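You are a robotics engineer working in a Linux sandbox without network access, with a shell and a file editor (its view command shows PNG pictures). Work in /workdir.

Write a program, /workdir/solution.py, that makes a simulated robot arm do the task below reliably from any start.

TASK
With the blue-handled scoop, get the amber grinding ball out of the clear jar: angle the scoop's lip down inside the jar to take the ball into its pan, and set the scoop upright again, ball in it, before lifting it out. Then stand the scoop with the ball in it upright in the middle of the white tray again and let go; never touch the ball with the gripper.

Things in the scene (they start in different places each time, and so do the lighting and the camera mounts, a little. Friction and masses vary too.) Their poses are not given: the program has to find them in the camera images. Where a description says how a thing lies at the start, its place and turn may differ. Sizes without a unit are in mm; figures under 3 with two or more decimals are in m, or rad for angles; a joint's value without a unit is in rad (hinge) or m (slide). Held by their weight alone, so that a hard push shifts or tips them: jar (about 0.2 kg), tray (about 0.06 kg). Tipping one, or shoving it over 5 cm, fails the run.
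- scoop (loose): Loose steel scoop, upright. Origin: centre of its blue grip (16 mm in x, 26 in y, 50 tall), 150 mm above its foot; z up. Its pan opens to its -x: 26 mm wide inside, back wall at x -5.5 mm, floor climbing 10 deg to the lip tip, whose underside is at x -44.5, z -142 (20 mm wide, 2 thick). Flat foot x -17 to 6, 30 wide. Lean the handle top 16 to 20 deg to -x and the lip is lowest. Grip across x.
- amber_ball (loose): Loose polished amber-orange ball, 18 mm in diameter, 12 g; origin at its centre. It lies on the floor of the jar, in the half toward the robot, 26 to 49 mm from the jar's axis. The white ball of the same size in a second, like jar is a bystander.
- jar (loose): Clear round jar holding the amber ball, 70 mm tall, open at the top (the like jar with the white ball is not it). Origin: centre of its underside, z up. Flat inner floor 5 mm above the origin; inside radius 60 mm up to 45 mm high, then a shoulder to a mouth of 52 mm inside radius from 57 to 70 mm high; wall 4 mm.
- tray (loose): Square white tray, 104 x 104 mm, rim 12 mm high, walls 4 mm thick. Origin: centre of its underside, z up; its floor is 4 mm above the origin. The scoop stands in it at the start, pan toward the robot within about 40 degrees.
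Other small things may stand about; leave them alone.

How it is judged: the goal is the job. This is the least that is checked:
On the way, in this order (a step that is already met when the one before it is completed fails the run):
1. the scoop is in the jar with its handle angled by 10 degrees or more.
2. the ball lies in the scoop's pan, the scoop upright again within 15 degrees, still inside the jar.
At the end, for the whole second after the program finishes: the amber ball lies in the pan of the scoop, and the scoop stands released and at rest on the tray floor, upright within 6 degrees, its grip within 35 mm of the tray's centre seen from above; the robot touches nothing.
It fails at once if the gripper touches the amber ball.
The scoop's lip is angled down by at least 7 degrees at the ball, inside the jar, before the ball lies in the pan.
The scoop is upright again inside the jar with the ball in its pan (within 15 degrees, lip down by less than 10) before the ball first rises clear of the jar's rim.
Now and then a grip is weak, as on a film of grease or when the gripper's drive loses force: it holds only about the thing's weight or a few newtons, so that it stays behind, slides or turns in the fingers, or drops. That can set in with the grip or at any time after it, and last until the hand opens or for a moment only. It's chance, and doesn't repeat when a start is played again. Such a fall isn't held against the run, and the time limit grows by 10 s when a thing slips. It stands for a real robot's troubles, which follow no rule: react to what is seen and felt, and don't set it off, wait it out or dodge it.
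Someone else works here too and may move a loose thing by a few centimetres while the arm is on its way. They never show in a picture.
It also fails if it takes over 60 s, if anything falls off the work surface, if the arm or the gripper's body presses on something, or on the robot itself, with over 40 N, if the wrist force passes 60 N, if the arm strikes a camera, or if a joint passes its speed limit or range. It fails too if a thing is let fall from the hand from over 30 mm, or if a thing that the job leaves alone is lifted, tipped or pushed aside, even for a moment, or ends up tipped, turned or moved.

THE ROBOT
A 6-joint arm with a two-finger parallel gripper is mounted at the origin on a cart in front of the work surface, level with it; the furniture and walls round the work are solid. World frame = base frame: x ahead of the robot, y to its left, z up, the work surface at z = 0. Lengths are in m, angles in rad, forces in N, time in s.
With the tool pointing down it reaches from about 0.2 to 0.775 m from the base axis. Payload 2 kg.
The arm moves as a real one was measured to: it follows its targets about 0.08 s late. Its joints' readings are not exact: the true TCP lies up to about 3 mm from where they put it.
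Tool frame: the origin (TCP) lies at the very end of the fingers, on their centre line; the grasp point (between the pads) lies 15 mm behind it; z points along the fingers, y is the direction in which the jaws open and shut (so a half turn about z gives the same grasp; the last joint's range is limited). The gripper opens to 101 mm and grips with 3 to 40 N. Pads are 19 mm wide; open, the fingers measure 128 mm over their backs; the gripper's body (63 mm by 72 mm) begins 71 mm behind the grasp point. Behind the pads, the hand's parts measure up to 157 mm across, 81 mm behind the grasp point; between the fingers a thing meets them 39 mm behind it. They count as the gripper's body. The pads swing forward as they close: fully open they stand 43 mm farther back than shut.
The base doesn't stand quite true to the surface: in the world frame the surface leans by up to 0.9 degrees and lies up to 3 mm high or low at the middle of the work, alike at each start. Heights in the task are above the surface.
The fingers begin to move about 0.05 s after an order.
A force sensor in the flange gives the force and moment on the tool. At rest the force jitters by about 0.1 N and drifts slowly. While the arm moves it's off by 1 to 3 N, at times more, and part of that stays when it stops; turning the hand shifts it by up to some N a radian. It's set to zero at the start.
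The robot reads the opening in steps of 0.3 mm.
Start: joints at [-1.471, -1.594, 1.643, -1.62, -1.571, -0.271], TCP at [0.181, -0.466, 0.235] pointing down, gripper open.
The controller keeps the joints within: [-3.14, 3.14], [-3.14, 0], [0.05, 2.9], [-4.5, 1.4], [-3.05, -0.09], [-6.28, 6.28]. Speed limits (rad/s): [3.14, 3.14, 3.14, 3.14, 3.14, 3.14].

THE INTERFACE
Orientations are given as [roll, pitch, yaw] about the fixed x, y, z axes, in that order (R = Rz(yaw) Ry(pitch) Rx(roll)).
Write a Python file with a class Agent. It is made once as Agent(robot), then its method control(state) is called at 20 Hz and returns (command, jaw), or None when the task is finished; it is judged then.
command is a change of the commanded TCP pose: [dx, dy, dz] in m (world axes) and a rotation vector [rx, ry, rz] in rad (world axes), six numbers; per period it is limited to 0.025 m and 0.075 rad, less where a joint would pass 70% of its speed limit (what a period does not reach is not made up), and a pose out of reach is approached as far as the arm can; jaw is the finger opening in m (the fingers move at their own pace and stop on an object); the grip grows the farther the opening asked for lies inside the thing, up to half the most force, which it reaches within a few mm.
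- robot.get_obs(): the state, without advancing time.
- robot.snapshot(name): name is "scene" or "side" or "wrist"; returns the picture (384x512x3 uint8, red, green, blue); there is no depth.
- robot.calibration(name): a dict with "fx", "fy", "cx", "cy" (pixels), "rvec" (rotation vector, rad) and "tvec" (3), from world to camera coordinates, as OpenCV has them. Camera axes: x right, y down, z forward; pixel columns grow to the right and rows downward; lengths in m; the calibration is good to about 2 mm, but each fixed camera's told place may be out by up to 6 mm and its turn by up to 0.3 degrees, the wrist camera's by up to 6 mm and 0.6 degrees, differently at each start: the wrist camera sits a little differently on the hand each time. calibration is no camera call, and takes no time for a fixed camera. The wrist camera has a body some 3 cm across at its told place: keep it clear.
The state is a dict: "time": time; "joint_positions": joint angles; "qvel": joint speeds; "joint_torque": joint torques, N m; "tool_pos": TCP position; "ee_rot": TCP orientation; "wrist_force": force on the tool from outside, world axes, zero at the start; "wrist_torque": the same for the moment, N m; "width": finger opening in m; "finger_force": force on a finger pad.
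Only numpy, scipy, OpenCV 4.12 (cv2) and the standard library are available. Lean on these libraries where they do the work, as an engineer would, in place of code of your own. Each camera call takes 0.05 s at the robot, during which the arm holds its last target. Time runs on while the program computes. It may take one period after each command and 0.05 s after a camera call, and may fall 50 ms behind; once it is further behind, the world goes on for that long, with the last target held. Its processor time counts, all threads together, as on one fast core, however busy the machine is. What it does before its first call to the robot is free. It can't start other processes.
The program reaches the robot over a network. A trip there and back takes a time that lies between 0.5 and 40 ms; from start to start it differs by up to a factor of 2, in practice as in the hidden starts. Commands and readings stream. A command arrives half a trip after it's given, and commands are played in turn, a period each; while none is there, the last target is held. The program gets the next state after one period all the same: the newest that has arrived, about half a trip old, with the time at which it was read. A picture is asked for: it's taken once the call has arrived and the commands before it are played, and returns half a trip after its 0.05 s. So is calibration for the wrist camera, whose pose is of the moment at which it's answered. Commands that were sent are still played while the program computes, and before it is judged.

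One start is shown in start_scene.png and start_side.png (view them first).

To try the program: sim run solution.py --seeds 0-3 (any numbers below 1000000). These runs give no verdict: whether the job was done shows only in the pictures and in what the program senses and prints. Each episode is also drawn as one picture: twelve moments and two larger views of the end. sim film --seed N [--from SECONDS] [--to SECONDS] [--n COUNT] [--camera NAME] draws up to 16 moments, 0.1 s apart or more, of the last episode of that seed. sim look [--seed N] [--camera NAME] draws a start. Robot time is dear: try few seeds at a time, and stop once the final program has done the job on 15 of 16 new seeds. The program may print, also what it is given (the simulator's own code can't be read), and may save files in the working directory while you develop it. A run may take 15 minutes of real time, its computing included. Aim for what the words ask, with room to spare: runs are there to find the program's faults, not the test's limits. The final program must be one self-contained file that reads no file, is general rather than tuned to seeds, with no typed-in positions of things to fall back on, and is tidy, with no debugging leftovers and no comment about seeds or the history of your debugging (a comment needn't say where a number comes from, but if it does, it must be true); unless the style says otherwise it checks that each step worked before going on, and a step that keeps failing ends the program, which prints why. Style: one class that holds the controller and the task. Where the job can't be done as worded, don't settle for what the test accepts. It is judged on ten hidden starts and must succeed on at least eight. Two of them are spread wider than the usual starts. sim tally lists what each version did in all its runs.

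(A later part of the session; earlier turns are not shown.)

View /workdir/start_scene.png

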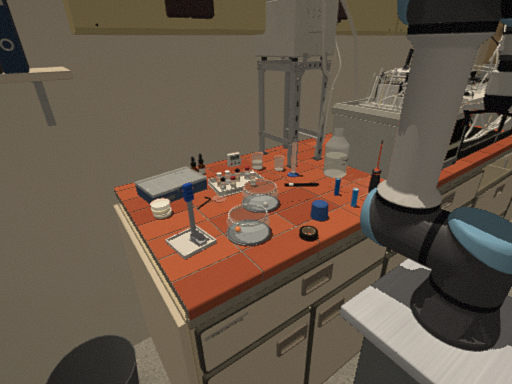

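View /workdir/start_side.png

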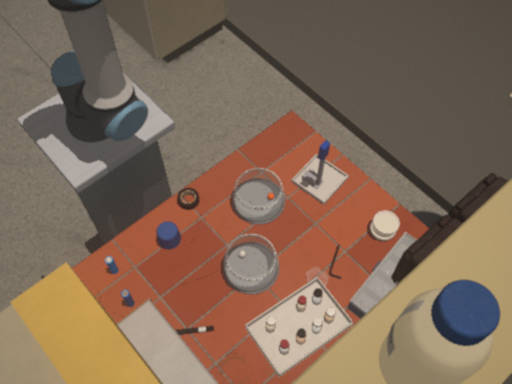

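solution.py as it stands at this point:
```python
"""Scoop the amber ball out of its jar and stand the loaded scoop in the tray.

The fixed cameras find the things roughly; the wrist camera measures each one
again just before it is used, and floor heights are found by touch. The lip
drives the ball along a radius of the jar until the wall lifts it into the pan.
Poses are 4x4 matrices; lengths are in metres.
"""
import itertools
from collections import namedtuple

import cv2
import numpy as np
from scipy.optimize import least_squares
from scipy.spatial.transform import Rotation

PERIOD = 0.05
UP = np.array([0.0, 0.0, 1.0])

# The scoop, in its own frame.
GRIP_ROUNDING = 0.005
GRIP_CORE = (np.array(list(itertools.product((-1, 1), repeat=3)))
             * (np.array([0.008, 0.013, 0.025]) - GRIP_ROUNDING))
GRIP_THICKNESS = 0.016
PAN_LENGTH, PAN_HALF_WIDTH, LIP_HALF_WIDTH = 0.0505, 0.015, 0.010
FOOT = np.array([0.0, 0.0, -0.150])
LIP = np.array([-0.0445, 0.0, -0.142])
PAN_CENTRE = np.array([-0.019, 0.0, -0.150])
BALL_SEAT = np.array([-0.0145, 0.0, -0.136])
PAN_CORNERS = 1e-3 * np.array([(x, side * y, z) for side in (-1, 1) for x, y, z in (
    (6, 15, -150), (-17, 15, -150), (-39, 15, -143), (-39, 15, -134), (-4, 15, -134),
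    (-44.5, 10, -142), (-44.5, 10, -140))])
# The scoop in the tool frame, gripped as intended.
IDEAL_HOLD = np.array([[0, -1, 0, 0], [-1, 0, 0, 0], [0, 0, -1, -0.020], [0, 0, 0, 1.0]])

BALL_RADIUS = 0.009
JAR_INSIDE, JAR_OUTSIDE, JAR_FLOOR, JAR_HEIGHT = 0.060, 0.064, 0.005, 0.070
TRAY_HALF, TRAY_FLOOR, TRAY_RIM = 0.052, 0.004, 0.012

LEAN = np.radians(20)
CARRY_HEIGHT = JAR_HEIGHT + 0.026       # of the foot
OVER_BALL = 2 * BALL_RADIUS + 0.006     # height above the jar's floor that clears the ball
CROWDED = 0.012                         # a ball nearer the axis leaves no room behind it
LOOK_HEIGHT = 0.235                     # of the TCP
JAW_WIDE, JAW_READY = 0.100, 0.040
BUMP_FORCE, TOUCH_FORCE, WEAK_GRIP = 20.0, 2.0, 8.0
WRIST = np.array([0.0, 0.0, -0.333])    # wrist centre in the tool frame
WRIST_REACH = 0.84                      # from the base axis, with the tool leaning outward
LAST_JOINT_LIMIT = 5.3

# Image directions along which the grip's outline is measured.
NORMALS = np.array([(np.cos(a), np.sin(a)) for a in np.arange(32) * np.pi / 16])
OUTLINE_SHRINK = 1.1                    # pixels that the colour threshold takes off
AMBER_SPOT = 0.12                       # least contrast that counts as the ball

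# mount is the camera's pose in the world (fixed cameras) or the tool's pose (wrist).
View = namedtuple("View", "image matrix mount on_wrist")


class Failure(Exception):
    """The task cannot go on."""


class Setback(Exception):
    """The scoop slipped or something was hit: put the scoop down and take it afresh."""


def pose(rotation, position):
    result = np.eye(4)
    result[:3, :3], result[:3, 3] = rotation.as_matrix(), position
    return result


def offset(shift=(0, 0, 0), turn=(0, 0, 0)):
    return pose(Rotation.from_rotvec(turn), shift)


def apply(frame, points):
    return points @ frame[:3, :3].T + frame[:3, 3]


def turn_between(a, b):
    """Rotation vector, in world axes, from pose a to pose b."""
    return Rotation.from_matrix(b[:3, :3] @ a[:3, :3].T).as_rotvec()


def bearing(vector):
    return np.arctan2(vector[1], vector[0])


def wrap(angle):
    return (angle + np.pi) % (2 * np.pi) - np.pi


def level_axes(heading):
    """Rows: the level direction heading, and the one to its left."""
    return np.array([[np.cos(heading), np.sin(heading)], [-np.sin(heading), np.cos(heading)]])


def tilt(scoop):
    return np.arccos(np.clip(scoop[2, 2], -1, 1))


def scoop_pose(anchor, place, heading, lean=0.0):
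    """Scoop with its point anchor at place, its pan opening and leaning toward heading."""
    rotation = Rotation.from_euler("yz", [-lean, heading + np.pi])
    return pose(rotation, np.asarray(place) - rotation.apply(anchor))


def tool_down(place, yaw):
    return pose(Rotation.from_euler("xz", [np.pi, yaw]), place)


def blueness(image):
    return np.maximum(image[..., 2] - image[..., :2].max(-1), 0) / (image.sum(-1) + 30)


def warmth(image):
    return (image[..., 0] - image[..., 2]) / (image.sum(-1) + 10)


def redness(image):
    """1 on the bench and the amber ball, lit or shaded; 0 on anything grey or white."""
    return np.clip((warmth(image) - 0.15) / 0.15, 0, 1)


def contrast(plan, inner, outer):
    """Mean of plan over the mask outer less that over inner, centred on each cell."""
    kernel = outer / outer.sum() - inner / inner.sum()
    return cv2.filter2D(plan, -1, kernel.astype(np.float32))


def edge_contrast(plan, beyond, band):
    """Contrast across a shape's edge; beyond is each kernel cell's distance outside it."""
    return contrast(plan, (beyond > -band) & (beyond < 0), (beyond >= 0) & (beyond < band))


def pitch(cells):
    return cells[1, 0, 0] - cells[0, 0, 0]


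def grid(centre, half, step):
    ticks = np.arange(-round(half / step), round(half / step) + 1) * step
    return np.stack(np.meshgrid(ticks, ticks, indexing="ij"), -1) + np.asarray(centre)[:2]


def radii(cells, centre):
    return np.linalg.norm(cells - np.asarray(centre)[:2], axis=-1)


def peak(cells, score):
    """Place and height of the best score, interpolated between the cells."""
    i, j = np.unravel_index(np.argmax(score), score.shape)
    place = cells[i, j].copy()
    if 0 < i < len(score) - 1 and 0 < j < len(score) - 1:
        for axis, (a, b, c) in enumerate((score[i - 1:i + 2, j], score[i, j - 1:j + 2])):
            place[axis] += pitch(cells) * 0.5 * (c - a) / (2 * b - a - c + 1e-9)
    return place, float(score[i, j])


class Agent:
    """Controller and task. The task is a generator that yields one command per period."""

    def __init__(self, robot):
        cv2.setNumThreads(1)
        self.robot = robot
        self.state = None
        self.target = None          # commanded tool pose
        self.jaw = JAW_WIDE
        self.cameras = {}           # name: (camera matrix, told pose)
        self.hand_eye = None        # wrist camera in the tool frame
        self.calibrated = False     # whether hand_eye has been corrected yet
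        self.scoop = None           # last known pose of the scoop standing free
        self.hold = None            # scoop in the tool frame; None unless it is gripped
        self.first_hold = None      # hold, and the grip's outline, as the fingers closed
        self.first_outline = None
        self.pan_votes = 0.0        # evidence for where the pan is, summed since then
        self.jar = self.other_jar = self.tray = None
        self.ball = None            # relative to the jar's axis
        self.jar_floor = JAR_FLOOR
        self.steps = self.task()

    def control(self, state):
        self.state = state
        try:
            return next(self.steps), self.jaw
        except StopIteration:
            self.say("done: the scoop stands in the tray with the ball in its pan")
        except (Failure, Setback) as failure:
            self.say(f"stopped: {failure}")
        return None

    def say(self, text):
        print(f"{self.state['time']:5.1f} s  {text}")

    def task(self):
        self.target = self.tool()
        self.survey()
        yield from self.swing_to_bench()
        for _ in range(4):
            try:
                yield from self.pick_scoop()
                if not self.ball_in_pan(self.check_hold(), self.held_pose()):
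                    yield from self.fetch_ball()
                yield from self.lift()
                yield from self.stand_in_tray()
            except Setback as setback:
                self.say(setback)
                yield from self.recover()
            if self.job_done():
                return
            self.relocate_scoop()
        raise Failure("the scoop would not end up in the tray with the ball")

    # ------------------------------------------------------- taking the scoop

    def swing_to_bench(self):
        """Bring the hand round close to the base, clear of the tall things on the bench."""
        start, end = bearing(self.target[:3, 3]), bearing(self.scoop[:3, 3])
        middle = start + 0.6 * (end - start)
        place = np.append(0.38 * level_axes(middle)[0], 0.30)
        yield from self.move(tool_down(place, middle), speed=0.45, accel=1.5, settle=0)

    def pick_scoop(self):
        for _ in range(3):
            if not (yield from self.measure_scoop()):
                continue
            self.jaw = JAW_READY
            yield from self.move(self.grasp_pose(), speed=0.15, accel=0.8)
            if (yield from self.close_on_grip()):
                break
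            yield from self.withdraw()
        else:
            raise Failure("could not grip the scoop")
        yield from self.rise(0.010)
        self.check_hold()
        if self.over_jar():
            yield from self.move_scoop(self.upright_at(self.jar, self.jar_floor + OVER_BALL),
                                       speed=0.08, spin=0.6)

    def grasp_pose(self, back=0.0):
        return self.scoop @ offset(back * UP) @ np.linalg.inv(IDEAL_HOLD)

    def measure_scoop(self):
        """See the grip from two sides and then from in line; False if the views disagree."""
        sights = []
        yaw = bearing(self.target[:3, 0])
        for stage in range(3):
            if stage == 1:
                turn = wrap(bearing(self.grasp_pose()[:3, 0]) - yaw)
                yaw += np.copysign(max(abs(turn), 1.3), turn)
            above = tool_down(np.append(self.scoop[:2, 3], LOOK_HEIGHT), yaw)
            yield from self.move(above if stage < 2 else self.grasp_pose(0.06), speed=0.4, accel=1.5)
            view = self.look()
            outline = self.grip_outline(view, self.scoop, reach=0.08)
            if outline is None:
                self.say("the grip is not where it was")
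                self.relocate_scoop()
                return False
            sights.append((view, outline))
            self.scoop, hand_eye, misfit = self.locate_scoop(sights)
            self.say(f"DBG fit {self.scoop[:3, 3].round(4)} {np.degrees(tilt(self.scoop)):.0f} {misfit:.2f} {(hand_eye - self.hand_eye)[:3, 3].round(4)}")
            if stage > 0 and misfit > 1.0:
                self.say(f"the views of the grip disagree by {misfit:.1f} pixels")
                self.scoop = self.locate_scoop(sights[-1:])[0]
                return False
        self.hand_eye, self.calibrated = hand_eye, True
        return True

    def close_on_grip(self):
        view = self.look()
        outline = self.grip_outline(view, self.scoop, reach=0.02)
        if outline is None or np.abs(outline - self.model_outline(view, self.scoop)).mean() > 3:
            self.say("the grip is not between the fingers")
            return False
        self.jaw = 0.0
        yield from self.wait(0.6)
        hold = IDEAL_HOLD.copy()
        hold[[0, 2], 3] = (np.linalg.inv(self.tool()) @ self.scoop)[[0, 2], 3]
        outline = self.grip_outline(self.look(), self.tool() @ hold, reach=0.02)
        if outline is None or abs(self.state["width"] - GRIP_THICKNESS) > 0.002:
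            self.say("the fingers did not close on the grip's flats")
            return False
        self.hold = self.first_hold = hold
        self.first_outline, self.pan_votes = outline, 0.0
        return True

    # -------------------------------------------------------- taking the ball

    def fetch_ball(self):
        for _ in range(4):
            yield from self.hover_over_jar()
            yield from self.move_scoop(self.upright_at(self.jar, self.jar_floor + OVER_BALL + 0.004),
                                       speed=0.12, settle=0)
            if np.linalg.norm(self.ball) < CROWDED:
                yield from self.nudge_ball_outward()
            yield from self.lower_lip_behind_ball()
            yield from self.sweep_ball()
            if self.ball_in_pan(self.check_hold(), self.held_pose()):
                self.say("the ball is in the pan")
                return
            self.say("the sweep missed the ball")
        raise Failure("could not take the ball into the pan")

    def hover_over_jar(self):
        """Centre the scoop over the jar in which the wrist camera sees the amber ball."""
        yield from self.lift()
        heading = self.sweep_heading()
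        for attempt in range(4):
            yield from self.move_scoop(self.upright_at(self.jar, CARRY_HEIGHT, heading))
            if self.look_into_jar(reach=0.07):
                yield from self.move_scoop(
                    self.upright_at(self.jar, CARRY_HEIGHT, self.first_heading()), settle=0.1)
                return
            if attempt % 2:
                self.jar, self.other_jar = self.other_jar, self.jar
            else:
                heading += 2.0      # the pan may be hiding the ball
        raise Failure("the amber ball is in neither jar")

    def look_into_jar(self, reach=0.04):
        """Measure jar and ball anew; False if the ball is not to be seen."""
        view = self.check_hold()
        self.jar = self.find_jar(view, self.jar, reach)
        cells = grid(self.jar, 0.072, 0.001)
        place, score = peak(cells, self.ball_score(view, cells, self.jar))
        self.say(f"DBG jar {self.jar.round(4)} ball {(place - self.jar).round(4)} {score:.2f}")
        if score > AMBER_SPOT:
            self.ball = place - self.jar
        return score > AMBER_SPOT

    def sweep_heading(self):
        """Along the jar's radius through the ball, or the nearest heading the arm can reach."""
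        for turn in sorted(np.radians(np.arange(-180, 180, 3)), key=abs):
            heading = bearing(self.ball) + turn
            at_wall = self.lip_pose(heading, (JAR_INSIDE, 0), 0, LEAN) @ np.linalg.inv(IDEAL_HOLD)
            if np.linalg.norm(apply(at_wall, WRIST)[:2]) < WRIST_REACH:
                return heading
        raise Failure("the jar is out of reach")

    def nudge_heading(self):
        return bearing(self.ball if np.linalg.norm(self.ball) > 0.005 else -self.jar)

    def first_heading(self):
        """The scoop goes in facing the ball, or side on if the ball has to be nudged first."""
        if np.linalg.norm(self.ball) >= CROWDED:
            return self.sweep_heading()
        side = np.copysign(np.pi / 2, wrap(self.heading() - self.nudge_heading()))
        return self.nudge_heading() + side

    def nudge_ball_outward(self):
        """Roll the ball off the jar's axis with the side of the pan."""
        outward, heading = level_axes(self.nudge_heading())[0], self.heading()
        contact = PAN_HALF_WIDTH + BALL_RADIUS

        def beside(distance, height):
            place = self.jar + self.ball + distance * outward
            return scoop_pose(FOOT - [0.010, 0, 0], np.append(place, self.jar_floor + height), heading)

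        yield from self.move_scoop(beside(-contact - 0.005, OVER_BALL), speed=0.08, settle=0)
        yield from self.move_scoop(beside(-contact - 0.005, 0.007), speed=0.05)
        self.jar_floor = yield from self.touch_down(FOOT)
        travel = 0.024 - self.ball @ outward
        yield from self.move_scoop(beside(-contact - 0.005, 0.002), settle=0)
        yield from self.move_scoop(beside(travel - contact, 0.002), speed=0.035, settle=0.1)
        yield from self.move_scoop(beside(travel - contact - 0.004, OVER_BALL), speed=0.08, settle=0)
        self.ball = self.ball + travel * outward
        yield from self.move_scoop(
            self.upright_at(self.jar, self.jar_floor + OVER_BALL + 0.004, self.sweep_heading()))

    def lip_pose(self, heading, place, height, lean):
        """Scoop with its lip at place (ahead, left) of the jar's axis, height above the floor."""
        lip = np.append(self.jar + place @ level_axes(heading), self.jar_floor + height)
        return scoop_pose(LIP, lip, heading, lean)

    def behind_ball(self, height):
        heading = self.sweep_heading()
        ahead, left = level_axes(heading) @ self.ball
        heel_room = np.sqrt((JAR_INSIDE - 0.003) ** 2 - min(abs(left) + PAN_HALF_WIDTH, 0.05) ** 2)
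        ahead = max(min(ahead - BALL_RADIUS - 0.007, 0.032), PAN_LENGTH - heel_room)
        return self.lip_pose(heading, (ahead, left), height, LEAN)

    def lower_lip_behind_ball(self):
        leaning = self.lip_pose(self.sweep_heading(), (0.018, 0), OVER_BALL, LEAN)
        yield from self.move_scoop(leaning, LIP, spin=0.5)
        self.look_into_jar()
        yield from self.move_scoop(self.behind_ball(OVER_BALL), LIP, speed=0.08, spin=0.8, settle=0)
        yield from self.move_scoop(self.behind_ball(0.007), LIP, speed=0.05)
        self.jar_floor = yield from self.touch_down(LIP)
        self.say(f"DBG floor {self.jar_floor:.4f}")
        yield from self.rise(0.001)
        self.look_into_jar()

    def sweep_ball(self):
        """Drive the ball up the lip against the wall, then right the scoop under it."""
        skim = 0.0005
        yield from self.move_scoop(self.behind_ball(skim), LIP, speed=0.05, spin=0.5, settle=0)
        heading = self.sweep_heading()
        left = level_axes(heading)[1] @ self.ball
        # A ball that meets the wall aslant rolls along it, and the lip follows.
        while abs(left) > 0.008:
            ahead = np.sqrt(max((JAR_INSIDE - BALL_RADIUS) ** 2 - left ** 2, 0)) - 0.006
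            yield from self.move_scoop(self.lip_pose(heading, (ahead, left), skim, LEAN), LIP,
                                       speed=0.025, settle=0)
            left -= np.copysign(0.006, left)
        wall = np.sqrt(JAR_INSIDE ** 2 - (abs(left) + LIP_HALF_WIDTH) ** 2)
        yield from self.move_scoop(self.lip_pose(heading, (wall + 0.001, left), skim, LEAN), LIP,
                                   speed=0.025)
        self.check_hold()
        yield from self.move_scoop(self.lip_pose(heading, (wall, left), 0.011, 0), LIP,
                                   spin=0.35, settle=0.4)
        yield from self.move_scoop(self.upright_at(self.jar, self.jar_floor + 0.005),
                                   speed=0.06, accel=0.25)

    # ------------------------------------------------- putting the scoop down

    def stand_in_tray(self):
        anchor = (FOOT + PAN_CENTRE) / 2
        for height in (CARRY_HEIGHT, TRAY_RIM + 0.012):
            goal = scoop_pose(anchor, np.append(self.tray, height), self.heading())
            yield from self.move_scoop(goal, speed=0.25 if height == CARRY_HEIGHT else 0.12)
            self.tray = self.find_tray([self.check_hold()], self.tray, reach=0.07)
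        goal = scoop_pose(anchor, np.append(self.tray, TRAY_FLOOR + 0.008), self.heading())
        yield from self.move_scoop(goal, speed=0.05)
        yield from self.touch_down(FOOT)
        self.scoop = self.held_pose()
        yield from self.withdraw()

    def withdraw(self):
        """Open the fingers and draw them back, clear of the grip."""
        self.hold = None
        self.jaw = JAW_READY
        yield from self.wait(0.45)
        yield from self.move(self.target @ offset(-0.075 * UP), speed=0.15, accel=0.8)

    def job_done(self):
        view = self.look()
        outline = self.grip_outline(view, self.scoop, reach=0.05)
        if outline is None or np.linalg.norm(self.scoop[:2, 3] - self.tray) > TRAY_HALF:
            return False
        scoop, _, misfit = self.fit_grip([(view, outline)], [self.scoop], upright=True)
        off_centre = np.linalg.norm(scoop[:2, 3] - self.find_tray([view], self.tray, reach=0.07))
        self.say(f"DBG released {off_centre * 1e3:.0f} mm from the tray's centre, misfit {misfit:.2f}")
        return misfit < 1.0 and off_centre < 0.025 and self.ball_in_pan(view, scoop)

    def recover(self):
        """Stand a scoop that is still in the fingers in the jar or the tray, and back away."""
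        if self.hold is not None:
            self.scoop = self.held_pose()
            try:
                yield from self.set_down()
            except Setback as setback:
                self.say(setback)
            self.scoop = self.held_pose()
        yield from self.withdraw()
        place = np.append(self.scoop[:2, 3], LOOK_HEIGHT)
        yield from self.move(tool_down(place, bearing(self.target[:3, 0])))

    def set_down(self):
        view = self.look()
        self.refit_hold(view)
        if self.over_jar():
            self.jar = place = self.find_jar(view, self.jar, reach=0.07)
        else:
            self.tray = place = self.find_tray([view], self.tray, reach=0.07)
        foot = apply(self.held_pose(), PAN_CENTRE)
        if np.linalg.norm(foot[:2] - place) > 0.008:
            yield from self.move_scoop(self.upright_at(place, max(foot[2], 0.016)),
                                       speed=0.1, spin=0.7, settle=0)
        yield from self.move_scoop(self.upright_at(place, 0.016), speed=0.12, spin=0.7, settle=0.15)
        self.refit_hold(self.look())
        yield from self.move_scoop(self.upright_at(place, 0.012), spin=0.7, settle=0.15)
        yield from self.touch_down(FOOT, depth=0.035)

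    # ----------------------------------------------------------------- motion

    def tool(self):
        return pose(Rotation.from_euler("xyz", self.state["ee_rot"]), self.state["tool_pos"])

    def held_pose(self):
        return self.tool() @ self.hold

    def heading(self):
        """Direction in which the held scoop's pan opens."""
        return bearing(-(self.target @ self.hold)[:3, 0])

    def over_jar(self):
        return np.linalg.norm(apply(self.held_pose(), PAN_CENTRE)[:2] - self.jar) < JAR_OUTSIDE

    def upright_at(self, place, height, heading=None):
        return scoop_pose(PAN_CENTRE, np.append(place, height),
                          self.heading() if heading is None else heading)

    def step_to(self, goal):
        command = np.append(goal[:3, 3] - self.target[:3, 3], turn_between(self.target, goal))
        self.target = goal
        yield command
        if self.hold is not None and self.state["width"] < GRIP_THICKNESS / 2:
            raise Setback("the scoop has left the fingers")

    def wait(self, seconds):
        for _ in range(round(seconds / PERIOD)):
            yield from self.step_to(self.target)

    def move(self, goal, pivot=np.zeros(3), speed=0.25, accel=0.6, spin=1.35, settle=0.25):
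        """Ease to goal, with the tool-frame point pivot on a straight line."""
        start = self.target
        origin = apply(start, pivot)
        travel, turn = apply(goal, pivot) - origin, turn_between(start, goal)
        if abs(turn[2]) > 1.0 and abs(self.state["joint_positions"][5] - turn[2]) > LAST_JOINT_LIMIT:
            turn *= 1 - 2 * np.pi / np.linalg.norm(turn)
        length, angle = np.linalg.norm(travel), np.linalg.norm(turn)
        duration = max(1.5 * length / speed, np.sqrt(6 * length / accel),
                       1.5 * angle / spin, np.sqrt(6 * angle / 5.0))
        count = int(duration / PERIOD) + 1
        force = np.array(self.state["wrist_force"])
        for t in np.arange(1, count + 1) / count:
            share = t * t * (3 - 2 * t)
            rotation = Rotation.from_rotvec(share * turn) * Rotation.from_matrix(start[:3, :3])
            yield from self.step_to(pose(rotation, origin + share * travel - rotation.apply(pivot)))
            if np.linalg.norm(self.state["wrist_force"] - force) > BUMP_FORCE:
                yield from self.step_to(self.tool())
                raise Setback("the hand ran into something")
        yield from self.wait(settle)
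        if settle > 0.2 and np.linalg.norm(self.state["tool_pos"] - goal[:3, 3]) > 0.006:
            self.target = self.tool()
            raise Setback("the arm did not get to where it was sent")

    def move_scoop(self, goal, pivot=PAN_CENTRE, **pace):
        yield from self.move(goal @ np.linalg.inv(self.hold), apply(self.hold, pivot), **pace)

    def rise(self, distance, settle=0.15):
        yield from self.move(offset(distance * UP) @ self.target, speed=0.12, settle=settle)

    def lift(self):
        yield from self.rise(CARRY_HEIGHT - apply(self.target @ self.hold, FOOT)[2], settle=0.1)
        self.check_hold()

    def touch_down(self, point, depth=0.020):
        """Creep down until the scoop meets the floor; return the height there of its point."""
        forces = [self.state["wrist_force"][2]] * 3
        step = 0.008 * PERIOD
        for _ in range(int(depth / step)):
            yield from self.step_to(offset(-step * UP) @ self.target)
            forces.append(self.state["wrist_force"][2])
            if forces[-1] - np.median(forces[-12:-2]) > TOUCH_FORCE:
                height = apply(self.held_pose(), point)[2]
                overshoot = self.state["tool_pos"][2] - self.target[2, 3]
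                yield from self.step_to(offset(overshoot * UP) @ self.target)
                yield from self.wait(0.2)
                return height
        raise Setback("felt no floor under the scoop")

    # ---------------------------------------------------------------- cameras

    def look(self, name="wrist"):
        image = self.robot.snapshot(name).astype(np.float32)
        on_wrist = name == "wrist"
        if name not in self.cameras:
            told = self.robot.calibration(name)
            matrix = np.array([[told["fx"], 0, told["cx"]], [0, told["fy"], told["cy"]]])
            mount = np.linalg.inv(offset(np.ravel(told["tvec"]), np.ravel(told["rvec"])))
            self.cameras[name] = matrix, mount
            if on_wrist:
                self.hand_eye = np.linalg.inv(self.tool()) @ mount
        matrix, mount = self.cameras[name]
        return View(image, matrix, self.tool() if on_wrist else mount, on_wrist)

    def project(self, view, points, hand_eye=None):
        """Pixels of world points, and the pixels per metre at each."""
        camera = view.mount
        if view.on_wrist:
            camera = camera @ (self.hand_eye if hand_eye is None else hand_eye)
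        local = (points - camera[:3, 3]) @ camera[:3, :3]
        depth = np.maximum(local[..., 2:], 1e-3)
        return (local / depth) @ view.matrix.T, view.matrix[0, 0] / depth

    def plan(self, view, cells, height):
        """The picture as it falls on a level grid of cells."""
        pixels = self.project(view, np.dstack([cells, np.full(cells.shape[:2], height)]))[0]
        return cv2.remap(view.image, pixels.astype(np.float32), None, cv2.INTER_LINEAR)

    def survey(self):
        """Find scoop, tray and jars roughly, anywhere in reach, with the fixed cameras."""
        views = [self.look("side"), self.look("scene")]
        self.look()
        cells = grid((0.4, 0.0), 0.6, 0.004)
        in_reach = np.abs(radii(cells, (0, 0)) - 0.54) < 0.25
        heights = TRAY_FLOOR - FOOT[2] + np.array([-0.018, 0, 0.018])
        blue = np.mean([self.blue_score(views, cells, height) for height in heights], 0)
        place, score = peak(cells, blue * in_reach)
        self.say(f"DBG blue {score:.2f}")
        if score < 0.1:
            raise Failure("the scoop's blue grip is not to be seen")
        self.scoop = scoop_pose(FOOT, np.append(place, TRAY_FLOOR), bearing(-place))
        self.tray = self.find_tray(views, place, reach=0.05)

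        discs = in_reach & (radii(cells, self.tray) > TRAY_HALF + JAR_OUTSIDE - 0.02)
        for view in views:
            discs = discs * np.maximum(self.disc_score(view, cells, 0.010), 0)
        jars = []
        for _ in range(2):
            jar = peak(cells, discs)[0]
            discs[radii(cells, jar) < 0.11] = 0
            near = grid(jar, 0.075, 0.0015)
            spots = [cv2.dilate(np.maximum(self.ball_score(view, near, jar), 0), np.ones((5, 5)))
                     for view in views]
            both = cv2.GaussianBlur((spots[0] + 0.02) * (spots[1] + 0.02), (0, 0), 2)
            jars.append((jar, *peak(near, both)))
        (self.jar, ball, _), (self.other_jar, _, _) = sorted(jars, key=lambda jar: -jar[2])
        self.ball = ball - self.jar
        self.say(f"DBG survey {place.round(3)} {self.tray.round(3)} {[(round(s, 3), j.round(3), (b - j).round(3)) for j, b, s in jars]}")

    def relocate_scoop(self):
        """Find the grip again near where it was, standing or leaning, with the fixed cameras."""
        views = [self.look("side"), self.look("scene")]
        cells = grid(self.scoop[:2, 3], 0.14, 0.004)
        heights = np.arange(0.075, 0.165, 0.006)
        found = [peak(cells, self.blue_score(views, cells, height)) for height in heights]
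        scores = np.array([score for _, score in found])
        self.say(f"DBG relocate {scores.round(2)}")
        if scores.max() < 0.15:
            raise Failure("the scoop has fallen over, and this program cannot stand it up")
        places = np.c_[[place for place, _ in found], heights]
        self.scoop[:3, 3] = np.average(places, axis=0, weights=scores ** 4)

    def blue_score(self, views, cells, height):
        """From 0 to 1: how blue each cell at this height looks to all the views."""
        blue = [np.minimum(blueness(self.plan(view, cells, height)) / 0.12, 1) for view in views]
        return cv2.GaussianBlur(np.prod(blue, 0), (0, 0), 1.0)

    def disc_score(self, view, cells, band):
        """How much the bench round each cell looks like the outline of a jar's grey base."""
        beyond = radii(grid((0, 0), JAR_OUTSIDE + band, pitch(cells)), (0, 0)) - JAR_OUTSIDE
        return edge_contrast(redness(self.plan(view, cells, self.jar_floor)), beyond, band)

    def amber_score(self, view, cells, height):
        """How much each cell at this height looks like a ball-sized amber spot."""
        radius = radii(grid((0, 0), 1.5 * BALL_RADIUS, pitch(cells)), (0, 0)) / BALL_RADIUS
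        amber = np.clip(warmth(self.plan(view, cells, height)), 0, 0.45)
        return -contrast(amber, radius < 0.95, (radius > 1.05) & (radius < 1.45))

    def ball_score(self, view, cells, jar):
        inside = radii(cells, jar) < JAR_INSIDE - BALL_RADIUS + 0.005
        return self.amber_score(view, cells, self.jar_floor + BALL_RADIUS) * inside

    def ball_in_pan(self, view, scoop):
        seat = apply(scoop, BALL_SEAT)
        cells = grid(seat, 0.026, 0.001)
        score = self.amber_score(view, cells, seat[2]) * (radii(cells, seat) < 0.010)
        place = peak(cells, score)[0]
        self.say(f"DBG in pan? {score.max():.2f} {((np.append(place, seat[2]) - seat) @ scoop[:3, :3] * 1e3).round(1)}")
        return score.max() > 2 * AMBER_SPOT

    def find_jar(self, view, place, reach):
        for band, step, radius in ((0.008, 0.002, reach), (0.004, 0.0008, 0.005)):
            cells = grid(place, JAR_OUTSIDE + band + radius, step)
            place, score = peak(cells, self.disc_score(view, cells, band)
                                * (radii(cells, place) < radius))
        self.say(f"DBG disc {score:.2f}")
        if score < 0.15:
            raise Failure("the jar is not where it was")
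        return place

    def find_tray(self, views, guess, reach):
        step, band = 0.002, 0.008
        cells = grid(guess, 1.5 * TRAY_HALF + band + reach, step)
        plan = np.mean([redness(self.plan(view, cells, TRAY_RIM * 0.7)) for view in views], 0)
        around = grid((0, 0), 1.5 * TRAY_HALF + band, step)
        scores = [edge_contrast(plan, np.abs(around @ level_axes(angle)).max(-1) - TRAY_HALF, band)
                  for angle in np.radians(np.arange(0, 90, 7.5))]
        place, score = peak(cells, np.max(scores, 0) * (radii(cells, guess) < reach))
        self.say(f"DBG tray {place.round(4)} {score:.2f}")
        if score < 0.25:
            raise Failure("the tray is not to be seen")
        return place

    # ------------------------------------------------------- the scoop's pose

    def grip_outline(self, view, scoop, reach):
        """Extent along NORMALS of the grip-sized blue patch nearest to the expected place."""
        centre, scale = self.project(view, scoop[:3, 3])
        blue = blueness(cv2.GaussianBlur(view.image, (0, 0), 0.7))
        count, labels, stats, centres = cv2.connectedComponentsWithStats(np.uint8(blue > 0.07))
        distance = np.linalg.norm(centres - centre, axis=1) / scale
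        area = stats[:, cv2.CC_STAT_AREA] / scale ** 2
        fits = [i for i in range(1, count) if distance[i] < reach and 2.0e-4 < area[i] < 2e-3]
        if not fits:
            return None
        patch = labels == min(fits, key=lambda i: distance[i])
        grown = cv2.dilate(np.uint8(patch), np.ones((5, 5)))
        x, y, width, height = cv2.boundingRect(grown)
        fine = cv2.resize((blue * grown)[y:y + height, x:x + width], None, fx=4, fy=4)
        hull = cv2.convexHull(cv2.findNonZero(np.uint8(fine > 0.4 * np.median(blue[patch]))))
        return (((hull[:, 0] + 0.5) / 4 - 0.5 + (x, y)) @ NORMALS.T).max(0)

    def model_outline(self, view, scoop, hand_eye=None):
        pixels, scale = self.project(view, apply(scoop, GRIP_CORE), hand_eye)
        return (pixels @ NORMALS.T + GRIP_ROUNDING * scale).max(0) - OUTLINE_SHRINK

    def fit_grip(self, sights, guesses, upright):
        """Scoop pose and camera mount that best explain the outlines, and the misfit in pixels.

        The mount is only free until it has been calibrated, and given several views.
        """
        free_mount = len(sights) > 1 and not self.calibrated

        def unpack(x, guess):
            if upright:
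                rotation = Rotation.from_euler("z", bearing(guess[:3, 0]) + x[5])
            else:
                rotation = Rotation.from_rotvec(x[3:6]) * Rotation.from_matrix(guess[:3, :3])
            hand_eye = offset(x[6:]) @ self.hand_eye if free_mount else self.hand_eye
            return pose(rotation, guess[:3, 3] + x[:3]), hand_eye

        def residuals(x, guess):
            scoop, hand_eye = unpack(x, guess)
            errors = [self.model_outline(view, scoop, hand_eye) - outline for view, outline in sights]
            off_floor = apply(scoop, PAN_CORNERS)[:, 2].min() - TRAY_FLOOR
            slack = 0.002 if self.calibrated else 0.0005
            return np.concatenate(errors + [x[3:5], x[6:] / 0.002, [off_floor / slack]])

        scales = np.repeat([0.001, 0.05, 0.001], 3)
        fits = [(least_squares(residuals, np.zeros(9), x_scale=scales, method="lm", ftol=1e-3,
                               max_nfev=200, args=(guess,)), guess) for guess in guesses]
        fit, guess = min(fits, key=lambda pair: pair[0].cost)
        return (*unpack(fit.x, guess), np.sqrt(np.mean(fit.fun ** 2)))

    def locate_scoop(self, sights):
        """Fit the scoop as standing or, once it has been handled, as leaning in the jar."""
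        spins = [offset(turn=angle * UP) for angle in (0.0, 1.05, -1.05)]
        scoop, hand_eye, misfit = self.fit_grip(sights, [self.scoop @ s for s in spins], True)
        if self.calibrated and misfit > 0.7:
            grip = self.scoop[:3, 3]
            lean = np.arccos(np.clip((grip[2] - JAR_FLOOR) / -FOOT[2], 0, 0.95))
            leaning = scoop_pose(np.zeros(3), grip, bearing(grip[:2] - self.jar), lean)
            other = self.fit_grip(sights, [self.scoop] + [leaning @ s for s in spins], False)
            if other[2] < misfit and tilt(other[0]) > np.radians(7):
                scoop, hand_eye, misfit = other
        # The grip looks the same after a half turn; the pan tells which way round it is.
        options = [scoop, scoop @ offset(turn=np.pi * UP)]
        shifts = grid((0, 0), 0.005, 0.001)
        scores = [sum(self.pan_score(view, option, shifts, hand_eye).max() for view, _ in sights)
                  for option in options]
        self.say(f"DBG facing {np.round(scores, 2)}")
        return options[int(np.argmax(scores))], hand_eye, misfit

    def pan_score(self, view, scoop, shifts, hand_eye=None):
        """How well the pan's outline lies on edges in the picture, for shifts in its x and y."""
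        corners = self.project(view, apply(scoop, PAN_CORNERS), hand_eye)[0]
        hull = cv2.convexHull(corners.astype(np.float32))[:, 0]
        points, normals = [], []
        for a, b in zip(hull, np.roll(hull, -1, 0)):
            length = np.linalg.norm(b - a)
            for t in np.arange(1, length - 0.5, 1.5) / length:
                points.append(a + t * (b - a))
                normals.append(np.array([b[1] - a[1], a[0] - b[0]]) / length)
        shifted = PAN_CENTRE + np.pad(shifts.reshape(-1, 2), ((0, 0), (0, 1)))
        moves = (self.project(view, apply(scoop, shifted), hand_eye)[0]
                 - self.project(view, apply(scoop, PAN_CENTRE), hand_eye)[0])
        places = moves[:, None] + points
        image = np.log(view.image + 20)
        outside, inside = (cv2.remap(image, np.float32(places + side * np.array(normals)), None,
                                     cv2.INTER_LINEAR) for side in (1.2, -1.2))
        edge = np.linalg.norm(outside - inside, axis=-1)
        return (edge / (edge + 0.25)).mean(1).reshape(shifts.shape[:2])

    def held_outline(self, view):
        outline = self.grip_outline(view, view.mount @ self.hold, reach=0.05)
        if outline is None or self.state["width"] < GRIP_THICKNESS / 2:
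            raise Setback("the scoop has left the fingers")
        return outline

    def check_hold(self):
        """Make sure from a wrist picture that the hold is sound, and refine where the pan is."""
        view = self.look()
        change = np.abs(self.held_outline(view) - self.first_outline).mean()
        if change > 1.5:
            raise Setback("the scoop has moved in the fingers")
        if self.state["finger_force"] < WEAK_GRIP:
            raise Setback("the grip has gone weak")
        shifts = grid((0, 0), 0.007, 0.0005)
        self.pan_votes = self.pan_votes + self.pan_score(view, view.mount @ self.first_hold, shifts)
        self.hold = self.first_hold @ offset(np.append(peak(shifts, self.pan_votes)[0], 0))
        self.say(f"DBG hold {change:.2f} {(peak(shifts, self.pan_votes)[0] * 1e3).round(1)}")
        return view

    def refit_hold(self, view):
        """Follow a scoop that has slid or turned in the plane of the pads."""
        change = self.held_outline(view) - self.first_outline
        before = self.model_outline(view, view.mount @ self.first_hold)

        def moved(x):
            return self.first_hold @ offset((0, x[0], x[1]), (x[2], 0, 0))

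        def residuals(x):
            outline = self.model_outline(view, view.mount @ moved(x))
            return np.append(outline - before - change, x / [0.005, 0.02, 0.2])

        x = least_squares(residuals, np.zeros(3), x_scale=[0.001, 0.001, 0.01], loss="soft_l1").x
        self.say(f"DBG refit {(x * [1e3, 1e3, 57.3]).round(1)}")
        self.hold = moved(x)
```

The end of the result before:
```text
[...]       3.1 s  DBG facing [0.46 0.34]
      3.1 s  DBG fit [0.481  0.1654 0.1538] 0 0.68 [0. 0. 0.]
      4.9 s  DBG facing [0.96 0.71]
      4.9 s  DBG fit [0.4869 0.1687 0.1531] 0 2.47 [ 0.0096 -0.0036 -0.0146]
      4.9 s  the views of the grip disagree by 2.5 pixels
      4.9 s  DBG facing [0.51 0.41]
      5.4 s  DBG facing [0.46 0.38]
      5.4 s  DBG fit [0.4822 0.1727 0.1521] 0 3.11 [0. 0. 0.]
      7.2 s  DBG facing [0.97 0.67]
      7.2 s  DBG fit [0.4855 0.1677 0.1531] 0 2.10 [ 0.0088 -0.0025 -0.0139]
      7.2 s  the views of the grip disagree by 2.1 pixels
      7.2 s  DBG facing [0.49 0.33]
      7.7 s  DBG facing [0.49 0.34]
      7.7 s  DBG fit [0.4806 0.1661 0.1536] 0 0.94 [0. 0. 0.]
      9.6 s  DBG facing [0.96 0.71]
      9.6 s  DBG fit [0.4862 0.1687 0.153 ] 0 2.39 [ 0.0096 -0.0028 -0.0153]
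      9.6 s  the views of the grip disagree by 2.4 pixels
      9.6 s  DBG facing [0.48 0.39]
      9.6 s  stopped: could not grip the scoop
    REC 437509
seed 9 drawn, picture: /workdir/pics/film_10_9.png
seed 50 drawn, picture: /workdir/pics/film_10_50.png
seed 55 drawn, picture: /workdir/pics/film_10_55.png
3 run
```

```bash
cd /workdir; cat > dev/t4.py <<'E'
import sys,pickle,cv2,numpy as np
sys.path.insert(0,'.'); import solution as S
rows=[]
for seed in sys.argv[1:]:
    pics,cal,log=pickle.load(open('dev/rec/s%s.pkl'%seed,'rb')); t=[];u=[]
    for p in pics[3:7]:
        im=p['im'][130:260,180:290]; t.append(cv2.resize(im[...,::-1],None,fx=2,fy=2,interpolation=cv2.INTER_CUBIC))
        b=S.blueness(cv2.GaussianBlur(im.astype('f4'),(0,0),.7)); t.append(cv2.resize(cv2.applyColorMap(np.uint8(np.clip(b*1000,0,255)),cv2.COLORMAP_JET),None,fx=2,fy=2))
    rows.append(np.hstack(t))
cv2.imwrite('dev/o.png',np.vstack(rows))
E
python3 dev/t4.py 9 55 50
```

View /workdir/dev/o.png

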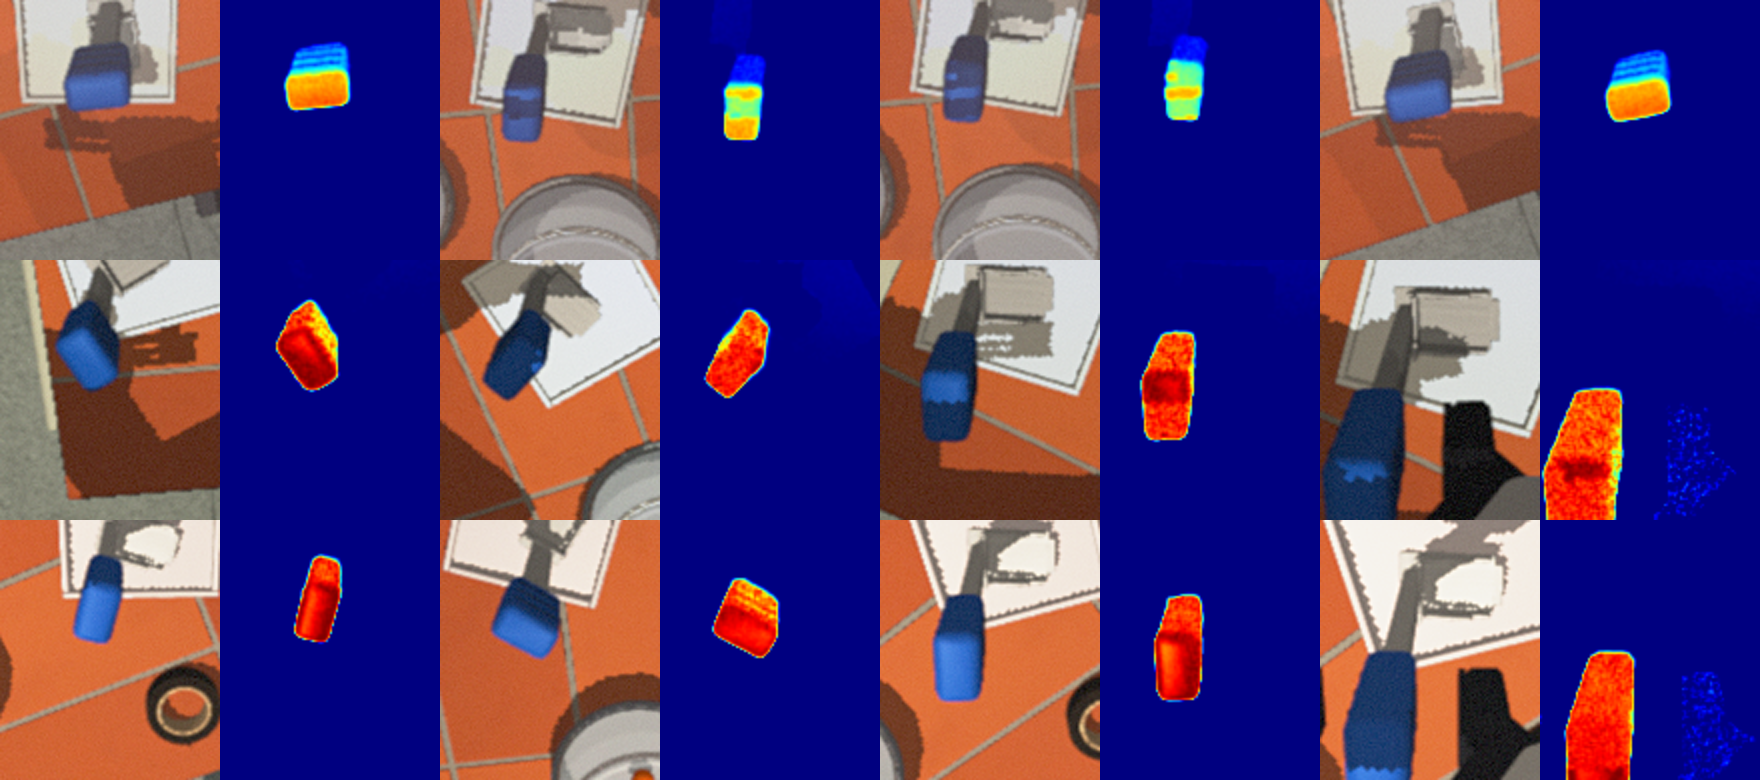

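```bash
cd /workdir; python3 - <<'E'
import pickle,cv2,numpy as np
pics,cal,log=pickle.load(open('dev/rec/s9.pkl','rb'))
im=pics[4]['im']
for v in range(140,205,4): print(v,im[v,221:224].mean(0).round(), im[v,245])
p2=pickle.load(open('dev/rec/s55.pkl','rb'))[0]
cv2.imwrite('dev/o.png',np.vstack([np.hstack([pics[i]['im'][...,::-1] for i in (2,3,4)]),np.hstack([p2[i]['im'][...,::-1] for i in (11,12,13)])]))
E
```

View /workdir/dev/o.png

```text
140 [209. 211. 214.] [130 125 113]
144 [211. 213. 217.] [115 105 102]
148 [212. 213. 217.] [191 182 173]
152 [202. 203. 206.] [178 172 163]
156 [132. 130. 136.] [146 142 133]
160 [72. 67. 81.] [209 208 191]
164 [71. 66. 80.] [210 209 194]
168 [70. 64. 79.] [211 209 195]
172 [ 72.  71. 101.] [210 211 190]
176 [ 80. 107. 176.] [210 209 192]
180 [ 74.  83. 129.] [209 207 189]
184 [ 72.  75. 113.] [204 200 182]
188 [ 73.  79. 123.] [197 187 173]
192 [ 77.  97. 160.] [198 100  62]
196 [ 74.  93. 156.] [205 105  67]
200 [103.  82. 122.] [203 104  66]
204 [202. 103.  62.] [203 106  64]
```

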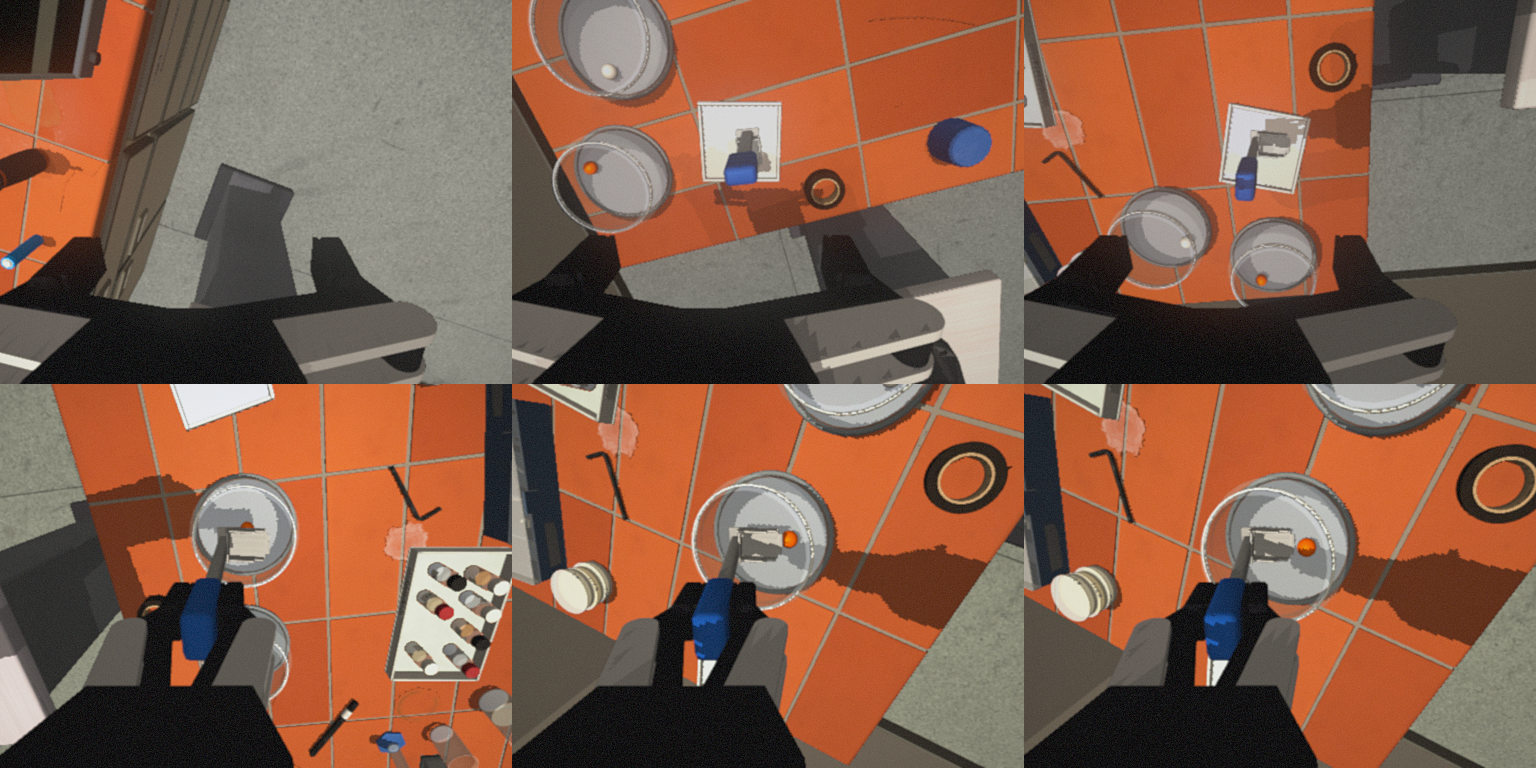

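```bash
cd /workdir; python3 - <<'E'
s=open('solution.py').read()
s=s.replace('''    return np.maximum(image[..., 2] - image[..., :2].max(-1), 0) / (image.sum(-1) + 30)
''','''    """High on the grip, even in shade under red glare; low on pale things with a blue cast."""
    green, blue = image[..., 1], image[..., 2]
    return np.maximum(blue - green, 0) / ((blue + green) ** 2 / 200 + 100)
''')
a=s.index('        blue = blueness(cv2.GaussianBlur(view.image'); b=s.index('    def model_outline')
s=s[:a]+'''        blue = blueness(cv2.GaussianBlur(view.image, (0, 0), 0.9))
        # Glare pales the grip, so use the lowest threshold that sets it apart.
        for threshold in (0.03, 0.05, 0.08, 0.12):
            mask = cv2.morphologyEx(np.uint8(blue > threshold), cv2.MORPH_OPEN, np.ones((4, 4)))
            patches = []
            for contour in cv2.findContours(mask, cv2.RETR_EXTERNAL, cv2.CHAIN_APPROX_NONE)[0]:
                area, hull = cv2.contourArea(contour), cv2.convexHull(contour)
                distance = np.linalg.norm(contour[:, 0].mean(0) - centre) / scale[0]
                if (distance < reach and 2e-4 < area / scale[0] ** 2 < 1.8e-3
                        and area > 0.88 * cv2.contourArea(hull)):
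                    patches.append((distance, contour))
            if patches:
                break
        else:
            return None
        patch = cv2.drawContours(np.zeros_like(mask), [min(patches, key=lambda p: p[0])[1]], 0, 1, -1)
        patch = cv2.dilate(patch, np.ones((3, 3)))
        x, y, width, height = cv2.boundingRect(patch)
        level = np.maximum(0.45 * cv2.dilate(blue, np.ones((7, 7))), threshold)
        fine = cv2.resize((blue * patch - level)[y:y + height, x:x + width], None, fx=4, fy=4)
        hull = cv2.convexHull(cv2.findNonZero(np.uint8(fine > 0)))
        return (((hull[:, 0] + 0.5) / 4 - 0.5 + (x, y)) @ NORMALS.T).max(0)

'''+s[b:]
s=s.replace("np.ones((4, 4))","np.ones((3, 3))")
s=s.replace('''        heading = self.sweep_heading()
        for attempt in range(4):
            yield from self.move_scoop(self.upright_at(self.jar, CARRY_HEIGHT, heading))
''','''        heading = self.first_heading()
        aside = offset((0, 0.015, 0))   # takes the pan off the camera's line to the jar's middle
        for attempt in range(4):
            yield from self.move_scoop(self.upright_at(self.jar, CARRY_HEIGHT, heading) @ aside)
''')
open('solution.py','w').write(s)
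E
cat > dev/t5.py <<'E'
import sys,pickle,cv2,numpy as np,glob,time
sys.path.insert(0,'.'); import solution as S
np.set_printoptions(precision=2,suppress=True,linewidth=200)
def haze(im,a):
    l=(im/255.)**2.2; return np.float32(255*((1-a)*l+a*cv2.GaussianBlur(l,(0,0),40))**(1/2.2))
for f in sorted(glob.glob('dev/rec/s*.pkl')):
  pics,cal,log=pickle.load(open(f,'rb')); c=cal['wrist']; K=np.array([[c['fx'],0,c['cx']],[0,c['fy'],c['cy']]])
  for hz in (0,.08,.15):
    if hz and 's9.' in f: continue
    a=S.Agent(None); a.say=lambda t:0; a.hand_eye=pics[3]['he']
    def V(p): a.state=p['st']; return S.View(haze(p['im'],hz),K,a.tool(),True)
    a.scoop=pics[3]['scoop']; sights=[]
    for p in pics[3:6]:
        v=V(p); sights.append((v,a.grip_outline(v,a.scoop,.08)))
    if any(o is None for v,o in sights): print(f,hz,'none'); continue
    sc,he,m=a.locate_scoop(sights); ch=[]; ref=None; d=(he-a.hand_eye)[:3,3]*1e3; a.hand_eye=he
    for p in pics:
        if p['hold'] is None or p['n']!='wrist': continue
        v=V(p); o=a.grip_outline(v,v.mount@p['hold'],.05)
        if ref is None: ref=o
        ch.append(-1 if o is None else np.abs(o-ref).mean())
    print(f[8:],hz,sc[:2,3]*1e3,'%.1f'%np.degrees(S.bearing(sc[:3,0])),d,'%.2f'%m,'bias %.2f'%np.mean([a.model_outline(v,sc)-o for v,o in sights]),np.array(ch))
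E
python3 dev/t5.py
```

```text
s2.pkl 0 [425.41 259.56] -3.7 [ 2.76 -2.14  5.43] 0.54 bias -0.14 [0.   0.07 0.29 0.57 0.55 0.59 0.64 0.57 0.48 0.55 0.57 0.56 0.54 0.43]
s2.pkl 0.08 [425.39 259.57] -3.8 [ 2.85 -2.09  5.21] 0.52 bias -0.13 [0.   0.06 0.56 0.59 0.59 0.62 0.7  0.61 0.51 0.62 0.6  0.61 0.55 0.46]
s2.pkl 0.15 [425.43 259.59] -3.6 [ 3.02 -2.08  4.87] 0.51 bias -0.12 [0.   0.06 0.65 0.59 0.59 0.64 0.7  0.62 0.51 0.61 0.59 0.6  0.55 0.47]
s3.pkl 0 [571.76  24.  ] -3.5 [-1.27 -0.15  5.  ] 0.50 bias -0.20 [0.   0.09 0.21 0.18 0.23 0.2  0.26 1.4  0.56 0.21 0.2  0.25 0.28]
s3.pkl 0.08 [571.79  24.03] -3.5 [-1.19 -0.15  4.65] 0.47 bias -0.18 [0.   0.06 0.19 0.16 0.19 0.2  0.25 0.25 0.33 0.17 0.17 0.26 0.27]
s3.pkl 0.15 [571.85  24.05] -3.5 [-1.04 -0.15  4.22] 0.43 bias -0.15 [0.   0.04 0.17 0.16 0.21 0.22 0.3  0.29 0.38 0.17 0.19 0.3  0.29]
s50.pkl 0 [535.88  65.41] 53.0 [-1.51 -2.77  4.98] 0.53 bias -0.22 [0.   0.06 0.12 0.18 0.18 0.17 0.16 0.2  0.21 0.26 0.2 ]
s50.pkl 0.08 [535.89  65.41] 53.1 [-1.53 -2.76  4.96] 0.53 bias -0.22 [0.   0.02 0.09 0.17 0.16 0.19 0.14 0.19 0.19 0.2  0.18]
s50.pkl 0.15 [535.85  65.42] 53.0 [-1.48 -2.73  4.75] 0.51 bias -0.20 [0.   0.02 0.1  0.19 0.18 0.22 0.16 0.21 0.2  0.21 0.18]
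s55.pkl 0 [501.63 380.18] 118.2 [-4.32  0.13  9.89] 0.80 bias -0.35 [0.   0.09 0.32 0.4  0.34 0.4  0.47 0.4  0.47 0.29 0.29]
s55.pkl 0.08 [501.67 380.19] 118.1 [-4.15  0.18  9.46] 0.77 bias -0.32 [0.   0.06 0.28 0.38 0.34 0.37 0.46 0.42 0.48 0.31 0.26]
s55.pkl 0.15 [501.78 380.19] 118.0 [-3.9   0.24  9.02] 0.76 bias -0.29 [0.   0.06 0.29 0.36 0.35 0.39 0.48 0.41 0.46 0.29 0.23]
s9.pkl 0 [482.85 167.58] -8.4 [-1.89 -2.93  5.71] 0.52 bias -0.20 []
```

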